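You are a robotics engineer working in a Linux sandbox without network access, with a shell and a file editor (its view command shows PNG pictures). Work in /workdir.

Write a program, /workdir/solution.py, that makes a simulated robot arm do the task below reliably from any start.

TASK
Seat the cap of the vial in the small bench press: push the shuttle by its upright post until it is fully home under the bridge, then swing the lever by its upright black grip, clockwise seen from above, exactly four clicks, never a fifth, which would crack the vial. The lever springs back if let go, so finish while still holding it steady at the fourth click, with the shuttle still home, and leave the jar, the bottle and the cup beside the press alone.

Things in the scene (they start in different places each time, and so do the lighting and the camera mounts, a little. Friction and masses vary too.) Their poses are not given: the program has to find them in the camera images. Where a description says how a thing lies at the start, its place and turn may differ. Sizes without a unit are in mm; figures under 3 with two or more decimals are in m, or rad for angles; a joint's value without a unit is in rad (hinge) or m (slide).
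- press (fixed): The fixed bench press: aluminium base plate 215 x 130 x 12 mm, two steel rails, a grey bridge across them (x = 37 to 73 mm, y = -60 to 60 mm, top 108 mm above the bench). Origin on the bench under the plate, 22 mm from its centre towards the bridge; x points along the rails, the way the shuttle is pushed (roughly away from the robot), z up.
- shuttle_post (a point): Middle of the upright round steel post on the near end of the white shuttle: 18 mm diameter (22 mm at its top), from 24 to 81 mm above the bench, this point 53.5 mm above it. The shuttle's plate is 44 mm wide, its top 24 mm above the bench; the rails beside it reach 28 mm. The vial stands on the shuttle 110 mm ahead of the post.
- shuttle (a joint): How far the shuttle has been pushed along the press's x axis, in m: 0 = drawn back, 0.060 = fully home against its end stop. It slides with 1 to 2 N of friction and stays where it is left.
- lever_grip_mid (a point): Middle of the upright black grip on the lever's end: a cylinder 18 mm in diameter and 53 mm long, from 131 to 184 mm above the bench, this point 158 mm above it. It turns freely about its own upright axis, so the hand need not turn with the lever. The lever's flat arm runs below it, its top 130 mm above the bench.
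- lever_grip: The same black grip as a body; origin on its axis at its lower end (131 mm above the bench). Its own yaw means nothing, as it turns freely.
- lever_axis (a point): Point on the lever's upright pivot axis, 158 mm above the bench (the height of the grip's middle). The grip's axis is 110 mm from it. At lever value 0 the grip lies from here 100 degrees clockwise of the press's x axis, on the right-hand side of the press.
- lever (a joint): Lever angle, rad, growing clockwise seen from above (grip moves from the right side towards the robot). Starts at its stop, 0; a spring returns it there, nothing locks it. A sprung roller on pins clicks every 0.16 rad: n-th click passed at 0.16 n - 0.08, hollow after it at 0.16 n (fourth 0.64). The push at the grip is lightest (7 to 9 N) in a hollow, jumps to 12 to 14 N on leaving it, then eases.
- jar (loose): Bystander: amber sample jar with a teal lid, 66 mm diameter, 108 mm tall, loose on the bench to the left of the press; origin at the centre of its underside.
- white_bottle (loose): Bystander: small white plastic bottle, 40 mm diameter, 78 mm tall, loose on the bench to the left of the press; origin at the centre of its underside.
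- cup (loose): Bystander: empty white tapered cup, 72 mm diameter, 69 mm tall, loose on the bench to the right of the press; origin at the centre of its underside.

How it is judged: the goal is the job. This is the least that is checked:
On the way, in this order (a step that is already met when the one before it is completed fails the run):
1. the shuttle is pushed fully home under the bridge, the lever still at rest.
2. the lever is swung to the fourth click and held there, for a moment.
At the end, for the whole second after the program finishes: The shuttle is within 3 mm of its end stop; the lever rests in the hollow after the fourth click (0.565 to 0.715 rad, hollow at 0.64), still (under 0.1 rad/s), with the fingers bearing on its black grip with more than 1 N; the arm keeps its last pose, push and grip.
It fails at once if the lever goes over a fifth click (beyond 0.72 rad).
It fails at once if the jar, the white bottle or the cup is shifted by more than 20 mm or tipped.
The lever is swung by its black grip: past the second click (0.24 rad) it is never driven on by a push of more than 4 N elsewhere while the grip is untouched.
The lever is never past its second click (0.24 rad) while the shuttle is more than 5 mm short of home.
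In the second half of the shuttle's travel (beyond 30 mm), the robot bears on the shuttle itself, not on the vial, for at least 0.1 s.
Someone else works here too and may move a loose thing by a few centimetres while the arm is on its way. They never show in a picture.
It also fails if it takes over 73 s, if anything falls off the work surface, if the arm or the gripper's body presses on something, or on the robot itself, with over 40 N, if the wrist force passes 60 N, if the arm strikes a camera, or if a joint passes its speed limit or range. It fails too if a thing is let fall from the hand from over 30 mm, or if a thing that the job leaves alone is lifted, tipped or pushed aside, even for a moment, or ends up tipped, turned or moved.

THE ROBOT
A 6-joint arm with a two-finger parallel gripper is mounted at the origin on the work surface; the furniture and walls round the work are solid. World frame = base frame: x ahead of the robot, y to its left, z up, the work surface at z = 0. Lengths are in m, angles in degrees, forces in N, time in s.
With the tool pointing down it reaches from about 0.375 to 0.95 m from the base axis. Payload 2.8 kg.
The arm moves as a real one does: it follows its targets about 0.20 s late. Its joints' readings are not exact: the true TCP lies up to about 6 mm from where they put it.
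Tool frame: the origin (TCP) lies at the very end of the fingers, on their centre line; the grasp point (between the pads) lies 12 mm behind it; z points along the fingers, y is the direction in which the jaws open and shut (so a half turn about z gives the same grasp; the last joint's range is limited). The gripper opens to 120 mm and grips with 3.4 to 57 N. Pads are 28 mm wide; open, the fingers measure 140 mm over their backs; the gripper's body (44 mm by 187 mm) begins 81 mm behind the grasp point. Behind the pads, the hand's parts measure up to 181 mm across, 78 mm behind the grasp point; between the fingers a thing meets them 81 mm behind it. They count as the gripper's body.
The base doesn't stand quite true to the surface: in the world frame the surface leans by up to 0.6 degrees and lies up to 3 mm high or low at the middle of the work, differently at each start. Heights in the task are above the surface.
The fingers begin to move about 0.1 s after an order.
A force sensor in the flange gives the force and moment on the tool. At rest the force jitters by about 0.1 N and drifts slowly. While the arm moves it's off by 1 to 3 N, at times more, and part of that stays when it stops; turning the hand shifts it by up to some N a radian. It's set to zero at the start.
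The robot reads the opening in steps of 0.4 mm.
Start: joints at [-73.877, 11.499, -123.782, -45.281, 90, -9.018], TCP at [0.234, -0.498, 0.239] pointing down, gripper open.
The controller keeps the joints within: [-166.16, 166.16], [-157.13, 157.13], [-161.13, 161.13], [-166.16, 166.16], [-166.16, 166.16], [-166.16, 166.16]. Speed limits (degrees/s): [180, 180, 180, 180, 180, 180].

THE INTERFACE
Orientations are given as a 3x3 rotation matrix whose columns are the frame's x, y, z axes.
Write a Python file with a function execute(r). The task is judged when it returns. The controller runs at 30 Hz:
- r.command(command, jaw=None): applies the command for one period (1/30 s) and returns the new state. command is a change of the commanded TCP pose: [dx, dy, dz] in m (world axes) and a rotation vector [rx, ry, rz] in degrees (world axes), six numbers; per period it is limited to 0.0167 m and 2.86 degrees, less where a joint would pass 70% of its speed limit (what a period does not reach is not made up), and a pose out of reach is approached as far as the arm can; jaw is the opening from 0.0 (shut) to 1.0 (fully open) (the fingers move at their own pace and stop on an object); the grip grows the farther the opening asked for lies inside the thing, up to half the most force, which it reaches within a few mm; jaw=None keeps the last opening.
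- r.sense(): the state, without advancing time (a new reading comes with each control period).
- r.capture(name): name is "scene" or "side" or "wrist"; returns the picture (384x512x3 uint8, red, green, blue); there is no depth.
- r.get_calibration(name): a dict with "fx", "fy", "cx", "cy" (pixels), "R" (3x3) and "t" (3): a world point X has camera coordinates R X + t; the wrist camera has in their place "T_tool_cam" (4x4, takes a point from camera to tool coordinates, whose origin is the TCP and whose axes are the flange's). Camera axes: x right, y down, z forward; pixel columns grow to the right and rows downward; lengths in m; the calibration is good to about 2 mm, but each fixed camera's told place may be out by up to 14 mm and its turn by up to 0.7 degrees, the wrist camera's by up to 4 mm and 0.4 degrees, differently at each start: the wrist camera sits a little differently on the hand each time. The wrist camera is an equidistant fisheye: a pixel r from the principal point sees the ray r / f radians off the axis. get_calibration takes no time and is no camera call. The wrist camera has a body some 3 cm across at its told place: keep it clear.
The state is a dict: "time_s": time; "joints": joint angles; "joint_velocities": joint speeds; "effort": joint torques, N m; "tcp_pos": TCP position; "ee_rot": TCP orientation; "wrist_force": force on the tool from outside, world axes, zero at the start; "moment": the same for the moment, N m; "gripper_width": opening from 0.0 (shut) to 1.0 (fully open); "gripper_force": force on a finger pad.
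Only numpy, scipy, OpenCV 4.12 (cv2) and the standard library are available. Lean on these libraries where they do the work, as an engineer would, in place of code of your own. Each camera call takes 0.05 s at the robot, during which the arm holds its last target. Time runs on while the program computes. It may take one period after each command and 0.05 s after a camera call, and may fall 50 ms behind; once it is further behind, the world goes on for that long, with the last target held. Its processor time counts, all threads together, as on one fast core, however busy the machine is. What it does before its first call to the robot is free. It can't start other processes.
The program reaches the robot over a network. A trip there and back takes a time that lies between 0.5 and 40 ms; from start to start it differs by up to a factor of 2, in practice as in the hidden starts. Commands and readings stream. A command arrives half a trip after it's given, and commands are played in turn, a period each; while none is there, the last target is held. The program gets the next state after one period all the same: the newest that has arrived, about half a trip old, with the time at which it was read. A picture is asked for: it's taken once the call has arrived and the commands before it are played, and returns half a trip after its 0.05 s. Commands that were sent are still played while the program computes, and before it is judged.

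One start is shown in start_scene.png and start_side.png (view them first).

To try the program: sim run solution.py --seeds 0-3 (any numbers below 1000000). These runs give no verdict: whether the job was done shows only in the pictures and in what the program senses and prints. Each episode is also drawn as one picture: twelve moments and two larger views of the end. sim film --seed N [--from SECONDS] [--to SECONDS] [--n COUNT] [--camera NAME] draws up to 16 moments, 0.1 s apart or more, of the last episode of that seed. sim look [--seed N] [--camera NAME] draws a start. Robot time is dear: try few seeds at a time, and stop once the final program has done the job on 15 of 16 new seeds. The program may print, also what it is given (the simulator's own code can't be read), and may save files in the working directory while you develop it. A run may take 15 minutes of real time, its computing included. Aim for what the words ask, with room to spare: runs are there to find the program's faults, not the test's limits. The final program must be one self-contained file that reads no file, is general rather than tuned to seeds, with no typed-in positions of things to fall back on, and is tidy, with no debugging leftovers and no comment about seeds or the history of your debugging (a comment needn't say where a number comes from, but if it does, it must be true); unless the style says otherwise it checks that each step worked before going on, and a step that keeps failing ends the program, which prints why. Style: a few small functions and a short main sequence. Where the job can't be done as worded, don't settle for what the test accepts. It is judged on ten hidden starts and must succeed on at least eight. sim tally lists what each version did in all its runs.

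View /workdir/start_scene.png

View /workdir/start_side.png

```bash
cd /workdir; ls -la; sim --help; sim run --help; sim look --help; sim film --help; nproc; python3 -V
```

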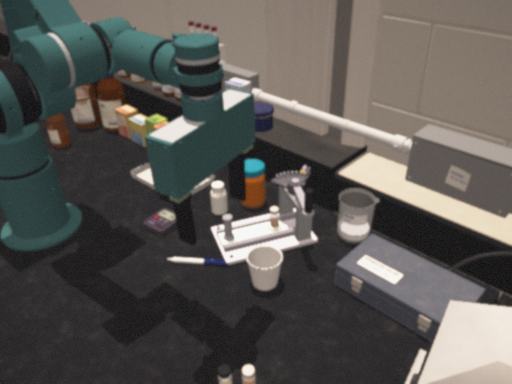

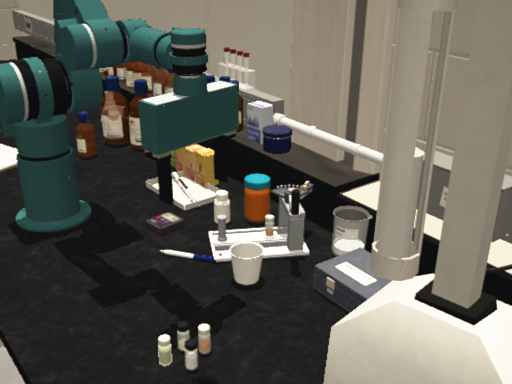

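```text
total 560
drwxr-xr-x  3 agent agent   4096 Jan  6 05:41 .
drwxr-xr-x 23 root  root    4096 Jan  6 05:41 ..
drwxr-xr-x  2 agent agent   4096 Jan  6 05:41 pics
-rw-r--r--  1 agent agent 312566 Jan  1  1970 start_scene.png
-rw-r--r--  1 agent agent 242827 Jan  1  1970 start_side.png
usage: sim [-h] {run,look,film,tally} ...

positional arguments:
  {run,look,film,tally}

options:
  -h, --help            show this help message and exit
usage: sim run [-h] [--seeds SEEDS] [--film] program

positional arguments:
  program

options:
  -h, --help     show this help message and exit
  --seeds SEEDS
  --film
usage: sim look [-h] [--seed SEED] [--camera CAMERA]

options:
  -h, --help       show this help message and exit
  --seed SEED
  --camera CAMERA
usage: sim film [-h] [--seed SEED] [--from START] [--to STOP] [--n N]
                [--camera CAMERA]

options:
  -h, --help       show this help message and exit
  --seed SEED
  --from START
  --to STOP
  --n N
  --camera CAMERA
4
Python 3.13.15
```

```bash
cd /workdir; sim look --seed 1 --camera wrist; sim look --seed 2; ls pics; cat > p0.py <<'E'
import numpy as np, cv2
np.set_printoptions(precision=4,suppress=True)
def execute(r):
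    print(r.sense())
    for n in ['scene','side','wrist']:
        print(n,r.get_calibration(n))
E
sim run p0.py --seeds 0; python3 -c "import matplotlib"; ls pics
```

```text
picture: /workdir/pics/look_1.png
picture: /workdir/pics/look_2.png
look_1.png
look_2.png
seed 0: ran (1.3 s)
  peaks (forces smoothed over 0.04 s; joint_speed as a share of its limit): {'wrist_N': 0.25, 'joint_speed': 0.0}
  printed:
    {'time_s': 0.0, 'joints': array([ -73.8778,   11.5133, -124.1607,  -45.0146,   89.9989,   -9.0208]), 'joint_velocities': array([ 0.0803, -0.0111, -0.2844,  0.0306, -0.1922, -0.017 ]), 'effort': array([ -0.0775, -41.2532,  15.416 ,  -3.8136,   0.0008,   0.0018]), 'tcp_pos': array([ 0.2324, -0.4936,  0.2344]), 'ee_rot': array([[ 0.4249, -0.9053, -0.0032],
           [-0.9052, -0.4249,  0.011 ],
           [-0.0114, -0.0018, -0.9999]]), 'wrist_force': array([0., 0., 0.]), 'moment': array([-0.    , -0.0007,  0.0004]), 'gripper_force': 0.0, 'gripper_width': 0.9997834776815455}
    scene {'fx': 463.4548139729198, 'fy': 463.4548139729198, 'cx': 257.5999559329118, 'cy': 191.8403425211052, 'R': array([[ 0.8495, -0.5264, -0.0361],
           [-0.3172, -0.4548, -0.8322],
           [ 0.4216,  0.7184, -0.5533]]), 't': array([-0.5172,  0.0787,  1.1444])}
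    side {'fx': 589.2643958147969, 'fy': 589.2643958147969, 'cx': 252.7321569760006, 'cy': 191.70835682195525, 'R': array([[ 0.9173, -0.3971, -0.0303],
           [-0.1886, -0.3661, -0.9113],
           [ 0.3507,  0.8416, -0.4107]]), 't': array([-0.5052,  0.0622,  1.491 ])}
    wrist {'fx': 297.3186396354542, 'fy': 297.3186396354542, 'cx': 262.7056796190669, 'cy': 195.41977901550192, 'T_tool_cam': array([[-0.0008, -0.9555, -0.295 ,  0.0838],
           [ 1.    , -0.0005, -0.0012,  0.0159],
           [ 0.001 , -0.295 ,  0.9555, -0.1636],
           [ 0.    ,  0.    ,  0.    ,  1.    ]])}
1 run
look_1.png
look_2.png
Traceback (most recent call last):
  File "<string>", line 1, in <module>
    import matplotlib
ModuleNotFoundError: No module named 'matplotlib'
```

View /workdir/pics/look_1.png

View /workdir/pics/look_2.png

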